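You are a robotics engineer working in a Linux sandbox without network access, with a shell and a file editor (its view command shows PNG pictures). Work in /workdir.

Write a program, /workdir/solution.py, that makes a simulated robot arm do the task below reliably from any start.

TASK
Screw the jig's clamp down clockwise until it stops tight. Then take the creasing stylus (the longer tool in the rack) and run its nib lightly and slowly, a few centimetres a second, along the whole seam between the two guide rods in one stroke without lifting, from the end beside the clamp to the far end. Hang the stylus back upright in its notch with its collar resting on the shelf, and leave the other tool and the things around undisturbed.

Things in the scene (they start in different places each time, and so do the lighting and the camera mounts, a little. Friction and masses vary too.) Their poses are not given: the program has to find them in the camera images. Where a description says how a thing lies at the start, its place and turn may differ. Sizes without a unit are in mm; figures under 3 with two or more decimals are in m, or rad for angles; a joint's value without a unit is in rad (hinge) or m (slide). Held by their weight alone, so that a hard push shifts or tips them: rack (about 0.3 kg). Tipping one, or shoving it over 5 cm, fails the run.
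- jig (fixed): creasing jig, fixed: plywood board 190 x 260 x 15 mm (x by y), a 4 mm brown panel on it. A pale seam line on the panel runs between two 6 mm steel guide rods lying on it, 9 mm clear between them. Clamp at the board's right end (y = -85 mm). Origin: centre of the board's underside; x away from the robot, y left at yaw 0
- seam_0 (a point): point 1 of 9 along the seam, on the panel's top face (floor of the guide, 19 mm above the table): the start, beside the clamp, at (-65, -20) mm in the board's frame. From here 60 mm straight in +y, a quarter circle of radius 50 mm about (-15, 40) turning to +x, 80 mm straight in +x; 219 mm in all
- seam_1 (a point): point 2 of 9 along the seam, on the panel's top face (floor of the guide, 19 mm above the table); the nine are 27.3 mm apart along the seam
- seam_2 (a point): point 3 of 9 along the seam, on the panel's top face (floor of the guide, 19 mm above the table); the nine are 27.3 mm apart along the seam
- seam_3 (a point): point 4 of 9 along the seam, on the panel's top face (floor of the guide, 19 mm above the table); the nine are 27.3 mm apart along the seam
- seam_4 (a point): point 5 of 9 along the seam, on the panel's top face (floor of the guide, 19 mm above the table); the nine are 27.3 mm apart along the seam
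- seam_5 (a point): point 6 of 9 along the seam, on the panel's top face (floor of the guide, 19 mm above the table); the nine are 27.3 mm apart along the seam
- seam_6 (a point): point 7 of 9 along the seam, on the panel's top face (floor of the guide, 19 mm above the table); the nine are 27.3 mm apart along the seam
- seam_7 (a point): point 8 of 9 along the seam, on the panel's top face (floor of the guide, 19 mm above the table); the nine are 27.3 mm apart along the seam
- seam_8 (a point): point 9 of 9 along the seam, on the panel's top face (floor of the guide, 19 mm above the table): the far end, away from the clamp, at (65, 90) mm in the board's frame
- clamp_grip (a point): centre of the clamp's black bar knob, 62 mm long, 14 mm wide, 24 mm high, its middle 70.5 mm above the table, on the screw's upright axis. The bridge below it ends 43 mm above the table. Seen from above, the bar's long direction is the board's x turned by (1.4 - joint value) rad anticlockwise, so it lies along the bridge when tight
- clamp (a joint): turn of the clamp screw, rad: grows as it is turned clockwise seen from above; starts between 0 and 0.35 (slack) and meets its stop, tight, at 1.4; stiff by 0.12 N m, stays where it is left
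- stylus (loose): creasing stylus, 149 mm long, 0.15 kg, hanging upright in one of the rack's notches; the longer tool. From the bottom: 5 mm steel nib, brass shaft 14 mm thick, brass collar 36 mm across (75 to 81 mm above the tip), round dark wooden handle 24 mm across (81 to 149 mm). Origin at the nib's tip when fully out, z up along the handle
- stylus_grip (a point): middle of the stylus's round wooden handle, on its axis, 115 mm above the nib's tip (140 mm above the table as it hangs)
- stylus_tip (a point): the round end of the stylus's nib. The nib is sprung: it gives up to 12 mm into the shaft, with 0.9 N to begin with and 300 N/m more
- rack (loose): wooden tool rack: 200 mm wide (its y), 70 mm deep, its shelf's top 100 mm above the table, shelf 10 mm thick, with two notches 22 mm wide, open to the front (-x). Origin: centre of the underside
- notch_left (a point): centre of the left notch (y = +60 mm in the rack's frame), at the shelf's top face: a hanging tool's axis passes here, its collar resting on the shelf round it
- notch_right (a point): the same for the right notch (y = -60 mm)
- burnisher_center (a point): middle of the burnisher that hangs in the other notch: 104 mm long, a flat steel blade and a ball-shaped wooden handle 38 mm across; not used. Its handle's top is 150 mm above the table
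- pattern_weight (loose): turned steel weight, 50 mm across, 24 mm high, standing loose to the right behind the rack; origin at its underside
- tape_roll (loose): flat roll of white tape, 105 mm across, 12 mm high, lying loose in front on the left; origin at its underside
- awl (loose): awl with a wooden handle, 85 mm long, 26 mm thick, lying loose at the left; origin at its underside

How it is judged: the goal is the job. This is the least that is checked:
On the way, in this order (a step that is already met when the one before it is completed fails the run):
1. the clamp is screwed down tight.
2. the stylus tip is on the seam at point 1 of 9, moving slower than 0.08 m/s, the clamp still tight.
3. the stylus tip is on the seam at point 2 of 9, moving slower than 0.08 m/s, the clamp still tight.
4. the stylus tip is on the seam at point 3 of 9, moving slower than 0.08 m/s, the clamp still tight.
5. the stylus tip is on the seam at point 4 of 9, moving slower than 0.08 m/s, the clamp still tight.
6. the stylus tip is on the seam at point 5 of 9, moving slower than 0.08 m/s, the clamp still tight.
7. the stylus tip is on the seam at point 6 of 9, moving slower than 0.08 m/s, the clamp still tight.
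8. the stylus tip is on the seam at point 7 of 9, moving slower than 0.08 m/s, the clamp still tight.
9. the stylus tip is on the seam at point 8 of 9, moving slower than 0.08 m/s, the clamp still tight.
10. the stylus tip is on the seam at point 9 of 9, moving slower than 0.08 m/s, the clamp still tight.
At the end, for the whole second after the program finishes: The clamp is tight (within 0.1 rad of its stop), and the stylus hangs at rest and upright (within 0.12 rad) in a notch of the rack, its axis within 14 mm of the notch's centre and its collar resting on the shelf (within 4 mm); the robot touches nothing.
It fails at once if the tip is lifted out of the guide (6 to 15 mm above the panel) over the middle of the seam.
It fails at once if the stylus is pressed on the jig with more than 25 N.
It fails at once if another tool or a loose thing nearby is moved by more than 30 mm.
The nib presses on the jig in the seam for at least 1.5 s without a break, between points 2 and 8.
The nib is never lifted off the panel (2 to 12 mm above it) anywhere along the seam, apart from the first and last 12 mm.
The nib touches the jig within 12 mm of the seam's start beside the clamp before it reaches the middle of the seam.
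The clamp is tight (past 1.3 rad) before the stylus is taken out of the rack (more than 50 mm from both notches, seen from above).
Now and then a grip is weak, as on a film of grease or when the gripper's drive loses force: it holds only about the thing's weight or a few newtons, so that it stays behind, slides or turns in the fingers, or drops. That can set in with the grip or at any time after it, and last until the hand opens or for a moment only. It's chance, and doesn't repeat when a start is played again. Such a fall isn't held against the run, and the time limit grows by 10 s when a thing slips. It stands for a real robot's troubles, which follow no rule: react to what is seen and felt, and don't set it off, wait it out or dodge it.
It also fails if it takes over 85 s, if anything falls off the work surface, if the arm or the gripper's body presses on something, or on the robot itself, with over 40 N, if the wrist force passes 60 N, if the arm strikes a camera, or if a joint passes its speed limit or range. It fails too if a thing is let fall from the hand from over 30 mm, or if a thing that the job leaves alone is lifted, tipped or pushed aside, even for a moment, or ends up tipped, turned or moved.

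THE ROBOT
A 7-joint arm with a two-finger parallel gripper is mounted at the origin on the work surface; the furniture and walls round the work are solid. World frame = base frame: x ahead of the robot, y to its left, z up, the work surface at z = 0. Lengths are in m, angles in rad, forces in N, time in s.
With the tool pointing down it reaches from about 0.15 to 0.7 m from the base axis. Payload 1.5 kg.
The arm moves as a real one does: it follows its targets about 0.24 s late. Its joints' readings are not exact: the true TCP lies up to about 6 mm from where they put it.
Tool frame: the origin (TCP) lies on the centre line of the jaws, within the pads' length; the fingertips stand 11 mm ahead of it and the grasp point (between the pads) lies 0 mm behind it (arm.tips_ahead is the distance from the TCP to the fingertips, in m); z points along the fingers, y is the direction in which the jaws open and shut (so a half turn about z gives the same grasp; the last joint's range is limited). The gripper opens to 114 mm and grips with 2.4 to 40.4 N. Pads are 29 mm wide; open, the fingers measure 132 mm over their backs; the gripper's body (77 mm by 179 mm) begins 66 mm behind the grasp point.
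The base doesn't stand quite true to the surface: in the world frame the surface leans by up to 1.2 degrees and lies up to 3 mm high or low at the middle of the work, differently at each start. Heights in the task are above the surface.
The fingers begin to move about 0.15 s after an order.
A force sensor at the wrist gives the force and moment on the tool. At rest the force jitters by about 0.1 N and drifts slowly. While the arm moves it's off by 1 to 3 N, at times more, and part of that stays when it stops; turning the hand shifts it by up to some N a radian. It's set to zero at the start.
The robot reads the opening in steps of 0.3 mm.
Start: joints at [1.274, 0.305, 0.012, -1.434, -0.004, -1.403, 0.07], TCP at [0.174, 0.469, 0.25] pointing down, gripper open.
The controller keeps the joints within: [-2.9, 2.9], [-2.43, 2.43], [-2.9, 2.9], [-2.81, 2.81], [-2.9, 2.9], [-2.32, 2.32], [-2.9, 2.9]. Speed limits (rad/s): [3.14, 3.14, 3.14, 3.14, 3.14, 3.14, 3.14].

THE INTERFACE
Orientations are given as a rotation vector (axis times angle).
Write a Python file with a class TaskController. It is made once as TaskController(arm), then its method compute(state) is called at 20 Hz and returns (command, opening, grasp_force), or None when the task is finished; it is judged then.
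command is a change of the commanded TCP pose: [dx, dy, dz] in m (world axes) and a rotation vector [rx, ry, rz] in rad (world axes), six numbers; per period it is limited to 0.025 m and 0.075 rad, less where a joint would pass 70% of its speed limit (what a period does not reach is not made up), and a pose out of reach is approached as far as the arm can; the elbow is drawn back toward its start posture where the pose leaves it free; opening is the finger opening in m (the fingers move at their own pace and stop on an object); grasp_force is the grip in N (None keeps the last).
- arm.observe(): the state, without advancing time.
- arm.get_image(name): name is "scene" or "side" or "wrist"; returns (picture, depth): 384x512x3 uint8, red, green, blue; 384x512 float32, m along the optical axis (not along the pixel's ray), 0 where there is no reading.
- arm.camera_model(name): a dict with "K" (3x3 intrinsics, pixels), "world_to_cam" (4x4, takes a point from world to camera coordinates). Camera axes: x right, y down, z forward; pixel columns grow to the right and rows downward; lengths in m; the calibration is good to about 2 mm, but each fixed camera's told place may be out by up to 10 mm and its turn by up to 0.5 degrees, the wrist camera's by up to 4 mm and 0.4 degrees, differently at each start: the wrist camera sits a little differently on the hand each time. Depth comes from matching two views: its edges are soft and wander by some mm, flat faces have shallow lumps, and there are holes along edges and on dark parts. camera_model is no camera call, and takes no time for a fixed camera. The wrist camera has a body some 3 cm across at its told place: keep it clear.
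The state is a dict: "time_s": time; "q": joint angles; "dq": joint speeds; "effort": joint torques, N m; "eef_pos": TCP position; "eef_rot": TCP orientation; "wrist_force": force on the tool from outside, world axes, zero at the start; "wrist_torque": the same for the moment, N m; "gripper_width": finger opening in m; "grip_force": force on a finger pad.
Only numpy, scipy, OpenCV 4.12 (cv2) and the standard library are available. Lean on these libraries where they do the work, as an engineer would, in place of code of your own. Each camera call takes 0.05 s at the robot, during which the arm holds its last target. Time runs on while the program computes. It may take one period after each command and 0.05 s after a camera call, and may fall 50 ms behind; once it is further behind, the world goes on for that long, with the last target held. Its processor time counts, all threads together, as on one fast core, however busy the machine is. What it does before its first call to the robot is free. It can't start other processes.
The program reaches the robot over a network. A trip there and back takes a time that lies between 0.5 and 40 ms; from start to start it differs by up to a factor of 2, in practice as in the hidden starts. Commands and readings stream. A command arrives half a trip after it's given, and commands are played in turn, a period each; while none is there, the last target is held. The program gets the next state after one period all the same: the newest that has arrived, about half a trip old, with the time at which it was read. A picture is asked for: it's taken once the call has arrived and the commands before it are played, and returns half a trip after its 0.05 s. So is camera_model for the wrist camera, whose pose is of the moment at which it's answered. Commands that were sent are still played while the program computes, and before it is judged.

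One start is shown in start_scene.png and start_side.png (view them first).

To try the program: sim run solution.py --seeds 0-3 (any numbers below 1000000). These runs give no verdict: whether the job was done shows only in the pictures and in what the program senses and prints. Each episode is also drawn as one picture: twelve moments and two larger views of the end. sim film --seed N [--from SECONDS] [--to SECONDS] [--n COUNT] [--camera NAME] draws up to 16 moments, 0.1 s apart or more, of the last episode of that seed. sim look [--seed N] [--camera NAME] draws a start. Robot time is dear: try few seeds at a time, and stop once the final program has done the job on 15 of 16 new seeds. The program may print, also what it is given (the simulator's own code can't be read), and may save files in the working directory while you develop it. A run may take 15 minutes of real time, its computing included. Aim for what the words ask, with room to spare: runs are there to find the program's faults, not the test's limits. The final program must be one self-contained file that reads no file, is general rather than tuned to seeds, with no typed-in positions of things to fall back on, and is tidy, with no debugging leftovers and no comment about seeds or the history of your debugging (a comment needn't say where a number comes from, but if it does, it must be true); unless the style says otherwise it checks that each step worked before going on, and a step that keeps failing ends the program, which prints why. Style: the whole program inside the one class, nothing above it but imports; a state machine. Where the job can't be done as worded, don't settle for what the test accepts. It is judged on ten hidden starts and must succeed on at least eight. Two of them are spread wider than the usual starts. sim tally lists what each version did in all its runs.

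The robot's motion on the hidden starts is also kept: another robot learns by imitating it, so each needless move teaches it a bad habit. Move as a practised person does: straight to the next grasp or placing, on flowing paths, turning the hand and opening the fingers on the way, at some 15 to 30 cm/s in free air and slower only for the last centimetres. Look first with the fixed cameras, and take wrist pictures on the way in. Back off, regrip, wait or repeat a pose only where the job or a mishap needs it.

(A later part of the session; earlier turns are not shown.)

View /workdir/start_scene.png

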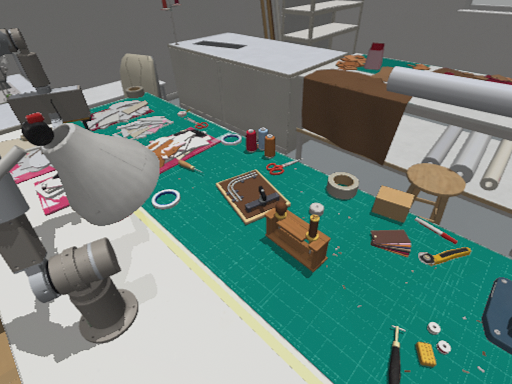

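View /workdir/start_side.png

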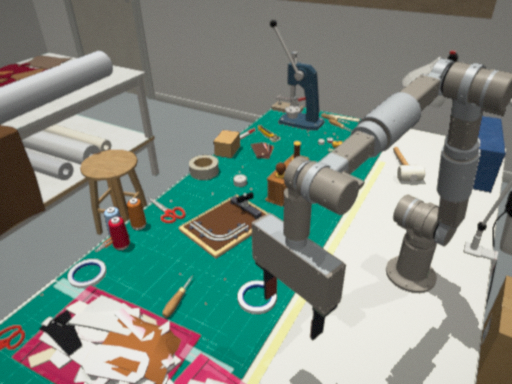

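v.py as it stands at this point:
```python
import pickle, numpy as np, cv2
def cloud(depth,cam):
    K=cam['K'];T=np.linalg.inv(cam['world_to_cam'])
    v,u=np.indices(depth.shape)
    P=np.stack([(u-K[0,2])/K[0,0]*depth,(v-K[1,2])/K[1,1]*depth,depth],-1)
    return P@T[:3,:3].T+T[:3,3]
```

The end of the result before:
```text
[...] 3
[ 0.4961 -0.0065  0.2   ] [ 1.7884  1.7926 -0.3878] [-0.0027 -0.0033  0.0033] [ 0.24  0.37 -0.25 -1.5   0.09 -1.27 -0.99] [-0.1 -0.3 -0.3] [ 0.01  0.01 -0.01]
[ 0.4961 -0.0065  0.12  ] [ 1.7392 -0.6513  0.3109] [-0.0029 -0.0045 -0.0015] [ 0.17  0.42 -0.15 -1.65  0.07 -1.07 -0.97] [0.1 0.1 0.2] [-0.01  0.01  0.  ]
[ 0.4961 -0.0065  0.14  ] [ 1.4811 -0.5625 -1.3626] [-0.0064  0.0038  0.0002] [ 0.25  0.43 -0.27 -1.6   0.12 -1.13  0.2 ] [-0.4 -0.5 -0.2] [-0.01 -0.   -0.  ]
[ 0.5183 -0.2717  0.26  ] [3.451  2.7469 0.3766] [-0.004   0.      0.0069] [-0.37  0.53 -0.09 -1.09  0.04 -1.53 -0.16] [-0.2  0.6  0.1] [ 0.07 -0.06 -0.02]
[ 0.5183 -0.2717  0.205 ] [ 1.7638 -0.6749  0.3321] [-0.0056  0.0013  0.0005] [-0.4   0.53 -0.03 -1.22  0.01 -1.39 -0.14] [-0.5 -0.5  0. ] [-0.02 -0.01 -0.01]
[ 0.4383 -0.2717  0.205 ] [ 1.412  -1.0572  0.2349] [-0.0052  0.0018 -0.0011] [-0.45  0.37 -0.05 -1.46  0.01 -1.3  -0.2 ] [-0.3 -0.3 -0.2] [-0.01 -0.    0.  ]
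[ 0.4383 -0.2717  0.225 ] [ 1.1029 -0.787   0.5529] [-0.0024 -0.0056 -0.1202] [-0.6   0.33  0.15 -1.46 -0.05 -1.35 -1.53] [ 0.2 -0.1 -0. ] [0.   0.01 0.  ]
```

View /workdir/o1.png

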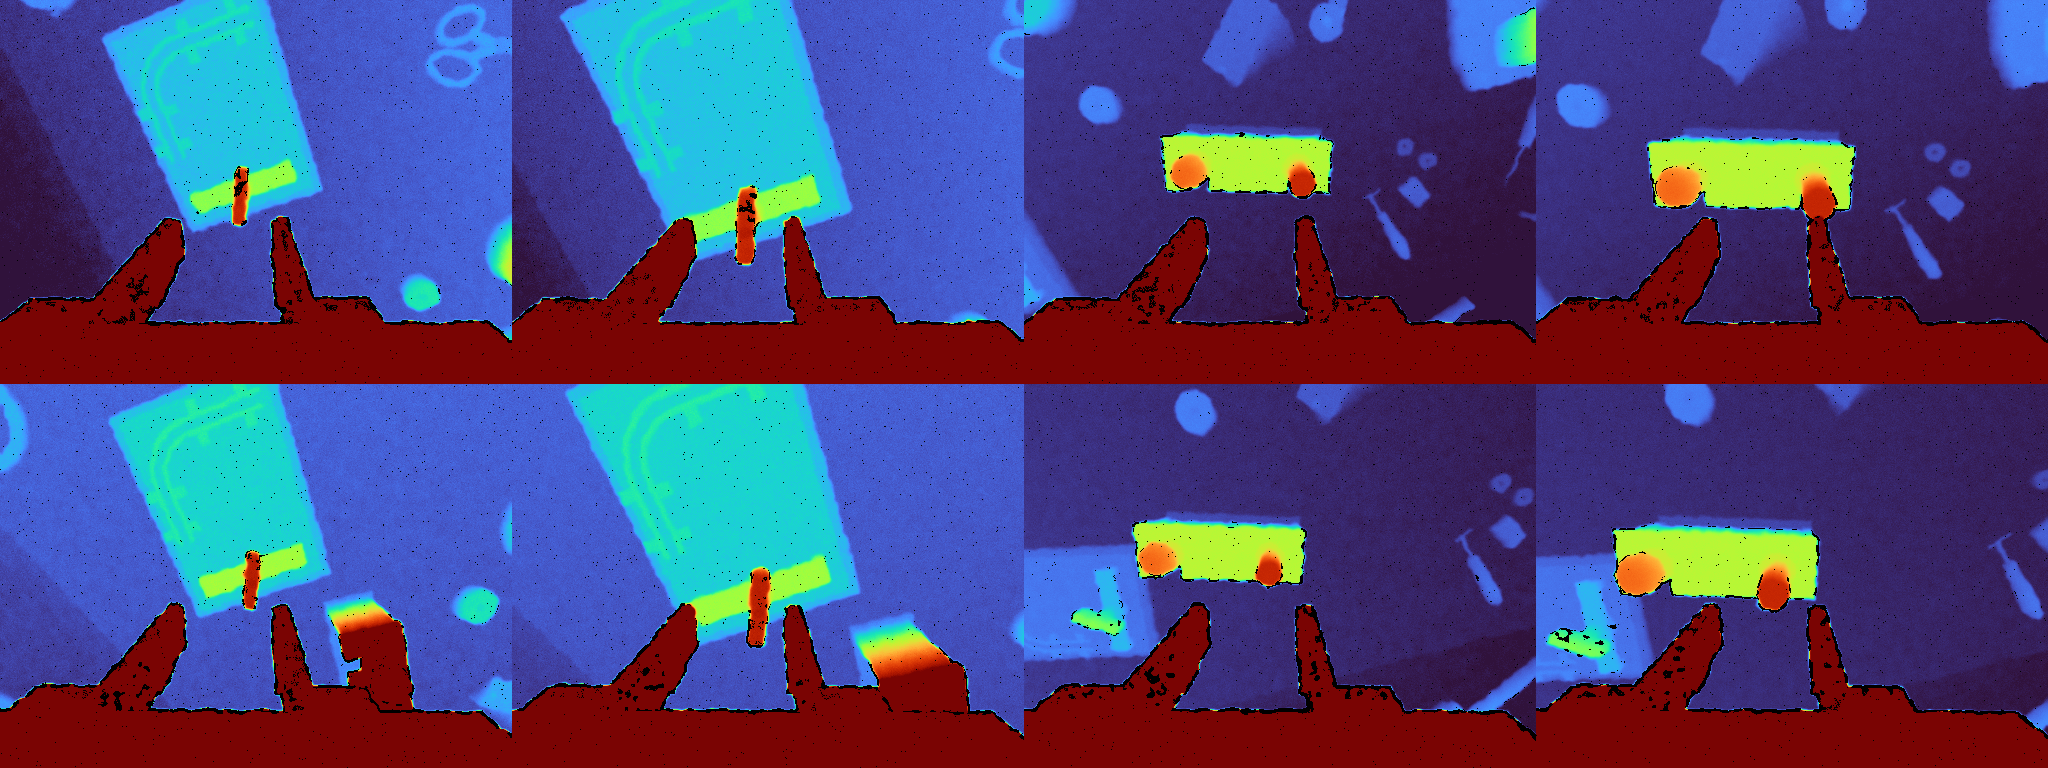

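```bash
cd /workdir; cat > a.py <<'E'
from v import *
from scipy.spatial.transform import Rotation as R
from scipy.optimize import least_squares
np.set_printoptions(precision=4,suppress=True,linewidth=170)
Q,X=pickle.load(open('data/fk.pkl','rb'))
def fk(q,d):
    r=R.identity(len(q));p=np.zeros((len(q),3))
    for i,(ax,s) in enumerate(zip('zyzyzyz',(1,1,1,-1,1,-1,1))):
        r=r*R.from_euler(ax,s*q[:,i:i+1])
        if i%2==0: p+=r.apply([0,0,d[i//2]])
    return p
s=least_squares(lambda d:(fk(Q,d)-X).ravel(),[.3,.4,.4,.2]);print(s.x,abs(s.fun).max())
# lag
from scipy.signal import lfilter
log,pics=pickle.load(open('data/q1.pkl','rb'))
for k in (1,2,3):
  log,pics=pickle.load(open(f'data/q{k}.pkl','rb'))
  t=np.array([l[0]['time_s'] for l in log]);c=np.array([l[1] for l in log]);x=np.array([l[0]['eef_pos'] for l in log])
  tt=np.arange(0,t[-1],.005);cc=np.stack([np.interp(tt,t,c[:,i]) for i in range(3)],1)
  def f(p):
    a=np.exp(-.005/p[1]);y=lfilter([1-a],[1,-a],cc-cc[0],axis=0)+cc[0]
    y=np.stack([np.interp(t-p[0],tt,y[:,i]) for i in range(3)],1);e=y-x
    return (e-e.mean(0)).ravel()
  s=least_squares(f,[.15,.1]);print(s.x,s.fun.std(),abs(s.fun).max())
# ortho views
def plane(P,m):
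    Q=P[m][::5];A=np.c_[Q[:,:2],np.ones(len(Q))];k=np.ones(len(Q),bool)
    for t in (.008,.004,.002,.0015):
        c=np.linalg.lstsq(A[k],Q[k,2],rcond=None)[0];k=abs(A@c-Q[:,2])<t
    return c
for k in range(4):
    log,pics=pickle.load(open(f'data/q{k}.pkl','rb'))
    for i in range(1,8):
        (im,dep),cam,_=pics[i];P=cloud(dep,cam);f=im.astype(float)
        c=plane(P,(dep>0)&(f[...,1]>1.5*f[...,0])&(abs(P[...,2])<.03));h=P[...,2]-P[...,:2]@c[:2]-c[2]
        g=lambda a,b:np.median(h[(dep>0)&(h>a)&(h<b)])*1000
        print(k,i,c,c@[.5,0,1], [round(g(a,b),1) for a,b in (((.012,.025),(.038,.05),(.078,.09)) if i<4 else ((.095,.105),(.168,.18)))])
rows=[]
for k in range(4):
    log,pics=pickle.load(open(f'data/q{k}.pkl','rb'))
    rows.append(np.hstack([cv2.resize(pics[i][0][0][y:y+160,x:x+220,::-1],None,fx=3,fy=3,interpolation=cv2.INTER_CUBIC) for i,x,y in ((2,110,170),(2,60,30),(5,120,110))]))
cv2.imwrite('o1.png',np.vstack(rows))
E
python a.py
```

View /workdir/o1.png

```text
[3.106  0.4077 0.3677 3.183 ] 0.05540778334414481
[0.184  0.1081] 0.001266200824573712 0.0038672226019459796
[0.181  0.1047] 0.0012975731843679614 0.004005070922680929
[0.1737 0.1099] 0.0011909376018463449 0.003964273336764752
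0 1 [ 0.0142 -0.0002 -0.0095] -0.002421493193594244 [np.float64(19.2), np.float64(40.2), np.float64(82.6)]
0 2 [ 0.0142  0.0001 -0.0094] -0.002263261943389944 [np.float64(19.3), np.float64(40.3), np.float64(82.7)]
0 3 [ 0.0177  0.005  -0.0106] -0.0017582960801089155 [np.float64(19.1), np.float64(40.3), np.float64(82.5)]
0 4 [ 0.0141  0.0064 -0.0099] -0.002801802120237849 [np.float64(100.4), np.float64(174.5)]
0 5 [ 0.0145  0.0061 -0.0097] -0.0024223505152557072 [np.float64(100.5), np.float64(174.5)]
0 6 [ 0.0144  0.0071 -0.0095] -0.0023037530576811667 [np.float64(100.5), np.float64(174.6)]
0 7 [ 0.0118  0.0017 -0.0103] -0.004379148850335987 [np.float64(100.5), np.float64(174.5)]
1 1 [-0.0085  0.0103  0.0093] 0.005089382946118281 [np.float64(19.1), np.float64(40.0), np.float64(82.2)]
1 2 [-0.0083  0.0093  0.0089] 0.0048074021757013 [np.float64(19.1), np.float64(40.1), np.float64(82.1)]
1 3 [-0.      0.0132  0.0059] 0.005830010259868917 [np.float64(19.0), np.float64(40.2), np.float64(82.3)]
1 4 [-0.0058  0.0142  0.0089] 0.0059918864653554 [np.float64(99.9), np.float64(173.3)]
1 5 [-0.0058  0.0145  0.0086] 0.005756514523131323 [np.float64(99.8), np.float64(173.5)]
1 6 [-0.005   0.0152  0.0085] 0.005936026896564327 [np.float64(99.9), np.float64(173.5)]
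1 7 [-0.0099  0.008   0.0084] 0.0034537862638638114 [np.float64(99.8), np.float64(173.2)]
2 1 [-0.019  -0.0077  0.0114] 0.0018693721501897992 [np.float64(19.2), np.float64(43.2), np.float64(82.1)]
2 2 [-0.0207 -0.0078  0.0121] 0.0017266675605468115 [np.float64(19.2), np.float64(40.5), np.float64(82.2)]
2 3 [-0.0195 -0.0042  0.0119] 0.002179801824782668 [np.float64(19.1), np.float64(40.5), np.float64(82.1)]
2 4 [-0.0212 -0.0018  0.0118] 0.0012300348819873214 [np.float64(100.0), np.float64(173.6)]
2 5 [-0.0215 -0.0016  0.0117] 0.0009923025858367442 [np.float64(100.0), np.float64(173.7)]
2 6 [-0.0212 -0.0012  0.0116] 0.0009626050196408914 [np.float64(100.0), np.float64(173.8)]
2 7 [-0.0222 -0.0047  0.0113] 0.0002378687919697732 [np.float64(100.0), np.float64(173.6)]
3 1 [ 0.0035  0.0065 -0.0016] 0.00019708985782066727 [np.float64(19.0), np.float64(40.0), np.float64(82.3)]
3 2 [ 0.0037  0.0079 -0.0021] -0.00028126283188419695 [np.float64(19.1), np.float64(40.2), np.float64(82.2)]
3 3 [ 0.0028  0.007  -0.0007] 0.0006842552405812111 [np.float64(19.1), np.float64(40.2), np.float64(82.2)]
3 4 [ 0.0002  0.0091 -0.001 ] -0.0009130311897270649 [np.float64(99.8), np.float64(173.2)]
3 5 [-0.0006  0.0078 -0.0012] -0.00153530533380131 [np.float64(99.8), np.float64(173.5)]
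3 6 [-0.0002  0.0083 -0.0013] -0.0013669017600863133 [np.float64(99.8), np.float64(173.4)]
3 7 [ 0.0028  0.0093 -0.002 ] -0.0005702175606429117 [np.float64(99.7), np.float64(173.4)]
```

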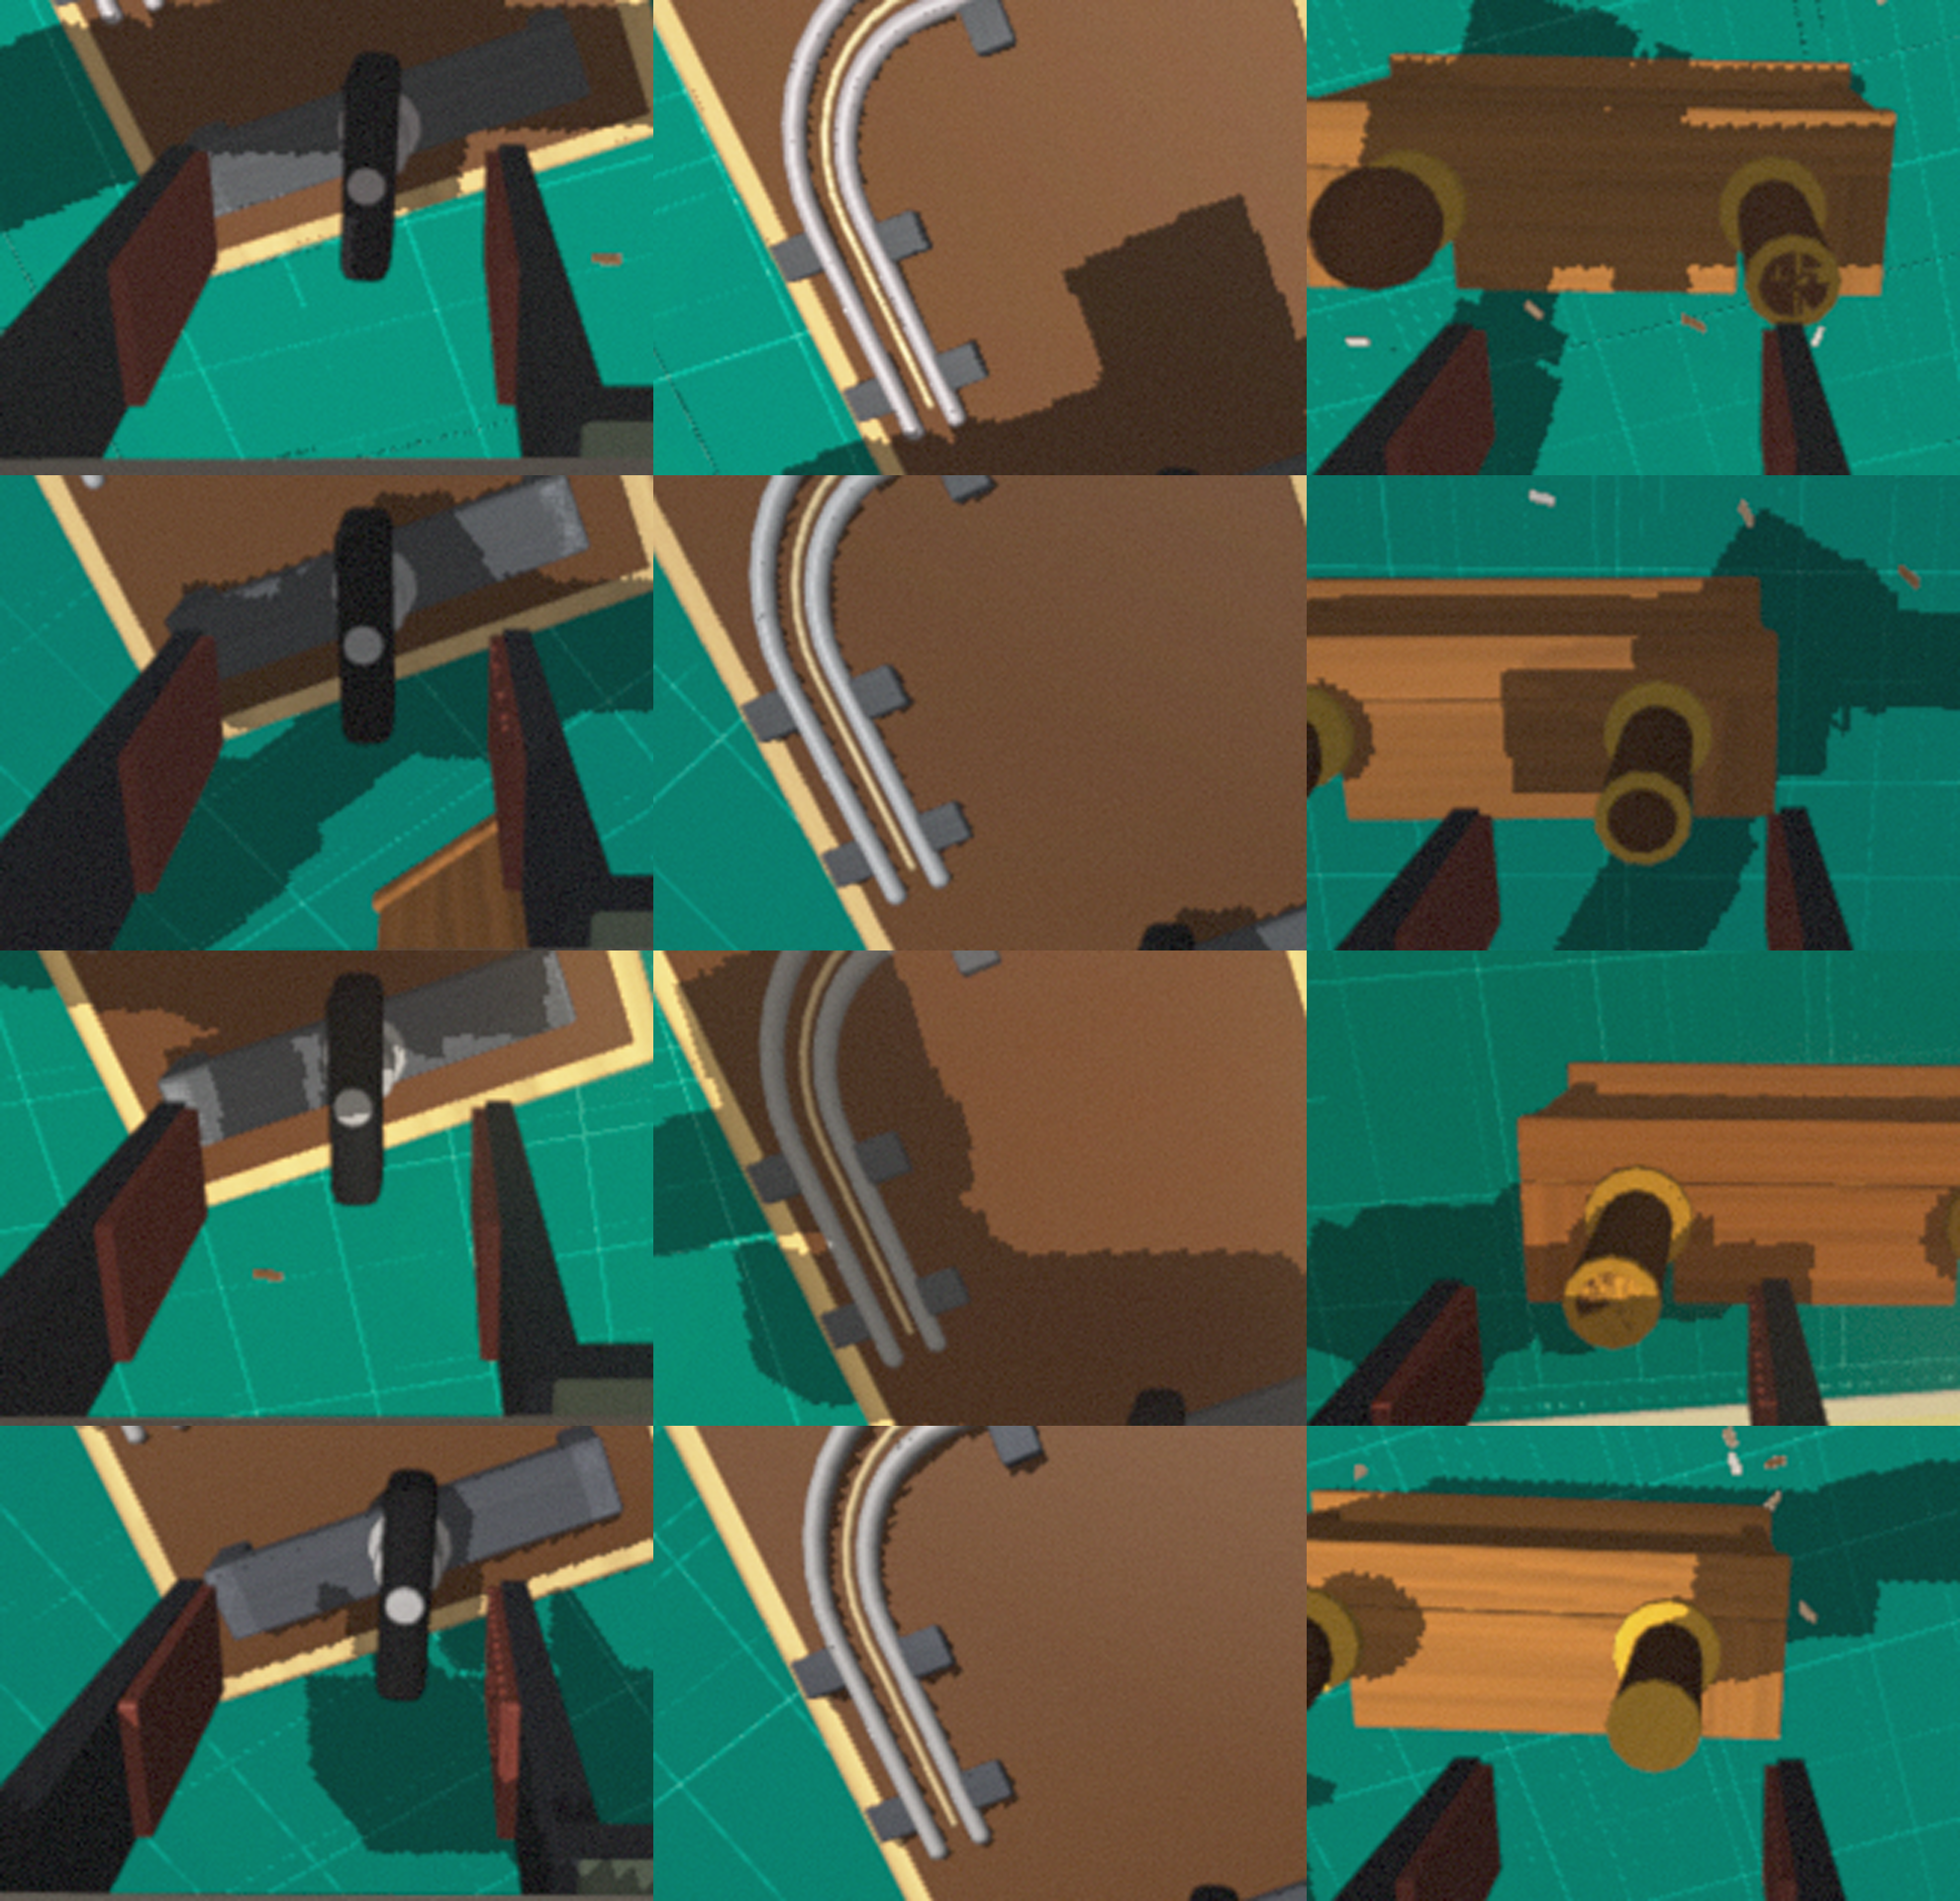

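```bash
cd /workdir; cat > a.py <<'E'
from v import *
from scipy.spatial.transform import Rotation as R
from scipy.optimize import least_squares
np.set_printoptions(precision=4,suppress=True,linewidth=170)
Q,X=pickle.load(open('data/fk.pkl','rb'))
import itertools
def fk(q,d,sg):
    r=R.identity(len(q));p=np.zeros((len(q),3))
    for i,(ax,s) in enumerate(zip('zyzyzyz',sg)):
        r=r*R.from_euler(ax,s*q[:,i:i+1]); p+=r.apply(d[3*i:3*i+3])
    return p
s=least_squares(lambda d:np.r_[(fk(Q,d,(1,1,1,-1,1,-1,1))-X).ravel(),1e-3*d],np.zeros(21));print(s.x.reshape(7,3),abs(s.fun).max())
rows=[]
def tp(dep,cam,st):
    P=cloud(dep,cam);return (P-st['eef_pos'])@R.from_rotvec(st['eef_rot']).as_matrix()
for k in range(4):
    log,pics=pickle.load(open(f'data/q{k}.pkl','rb'))
    (im,dep),cam,st=pics[1];P=tp(dep,cam,st);m=(dep>0)&(P[...,2]<.03);p=P[m];col=im[m][:,::-1].astype(int)*3
    o=np.full((480,1500,3),255,'u1')
    for j in range(-10,11):
        cv2.line(o,(400+j*40,0),(400+j*40,480),(200,200,255) if j else (0,0,255));cv2.line(o,(0,80+j*40),(1500,80+j*40),(200,200,255) if j else (0,0,255))
    for a,c in zip(p,col):
        c=np.clip(c,0,200)
        if abs(a[1])<.099:o[np.clip(int(80-a[2]*4000),0,479),int(400+a[1]*4000)]=c
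        o[np.clip(int(80-a[2]*4000),0,479),np.clip(int(880+a[0]*4000),0,1499)]=c
        if a[2]>-.03: o[np.clip(int(240-a[0]*4000),0,479),np.clip(int(1300+a[1]*4000),0,1499)]=c
    rows.append(o);print(st['gripper_width'])
cv2.imwrite('o1.png',np.vstack(rows))
E
python a.py
```

View /workdir/o1.png

```text
[[ 0.      0.0288  0.2019]
 [-0.      0.0288  0.2192]
 [ 0.     -0.0281  0.2192]
 [ 0.     -0.0281  0.1859]
 [-0.     -0.0173  0.1859]
 [ 0.     -0.0173  0.1541]
 [-0.     -0.      0.1541]] 0.0002191950312643141
0.060024
0.060024
0.060024
0.060024
```

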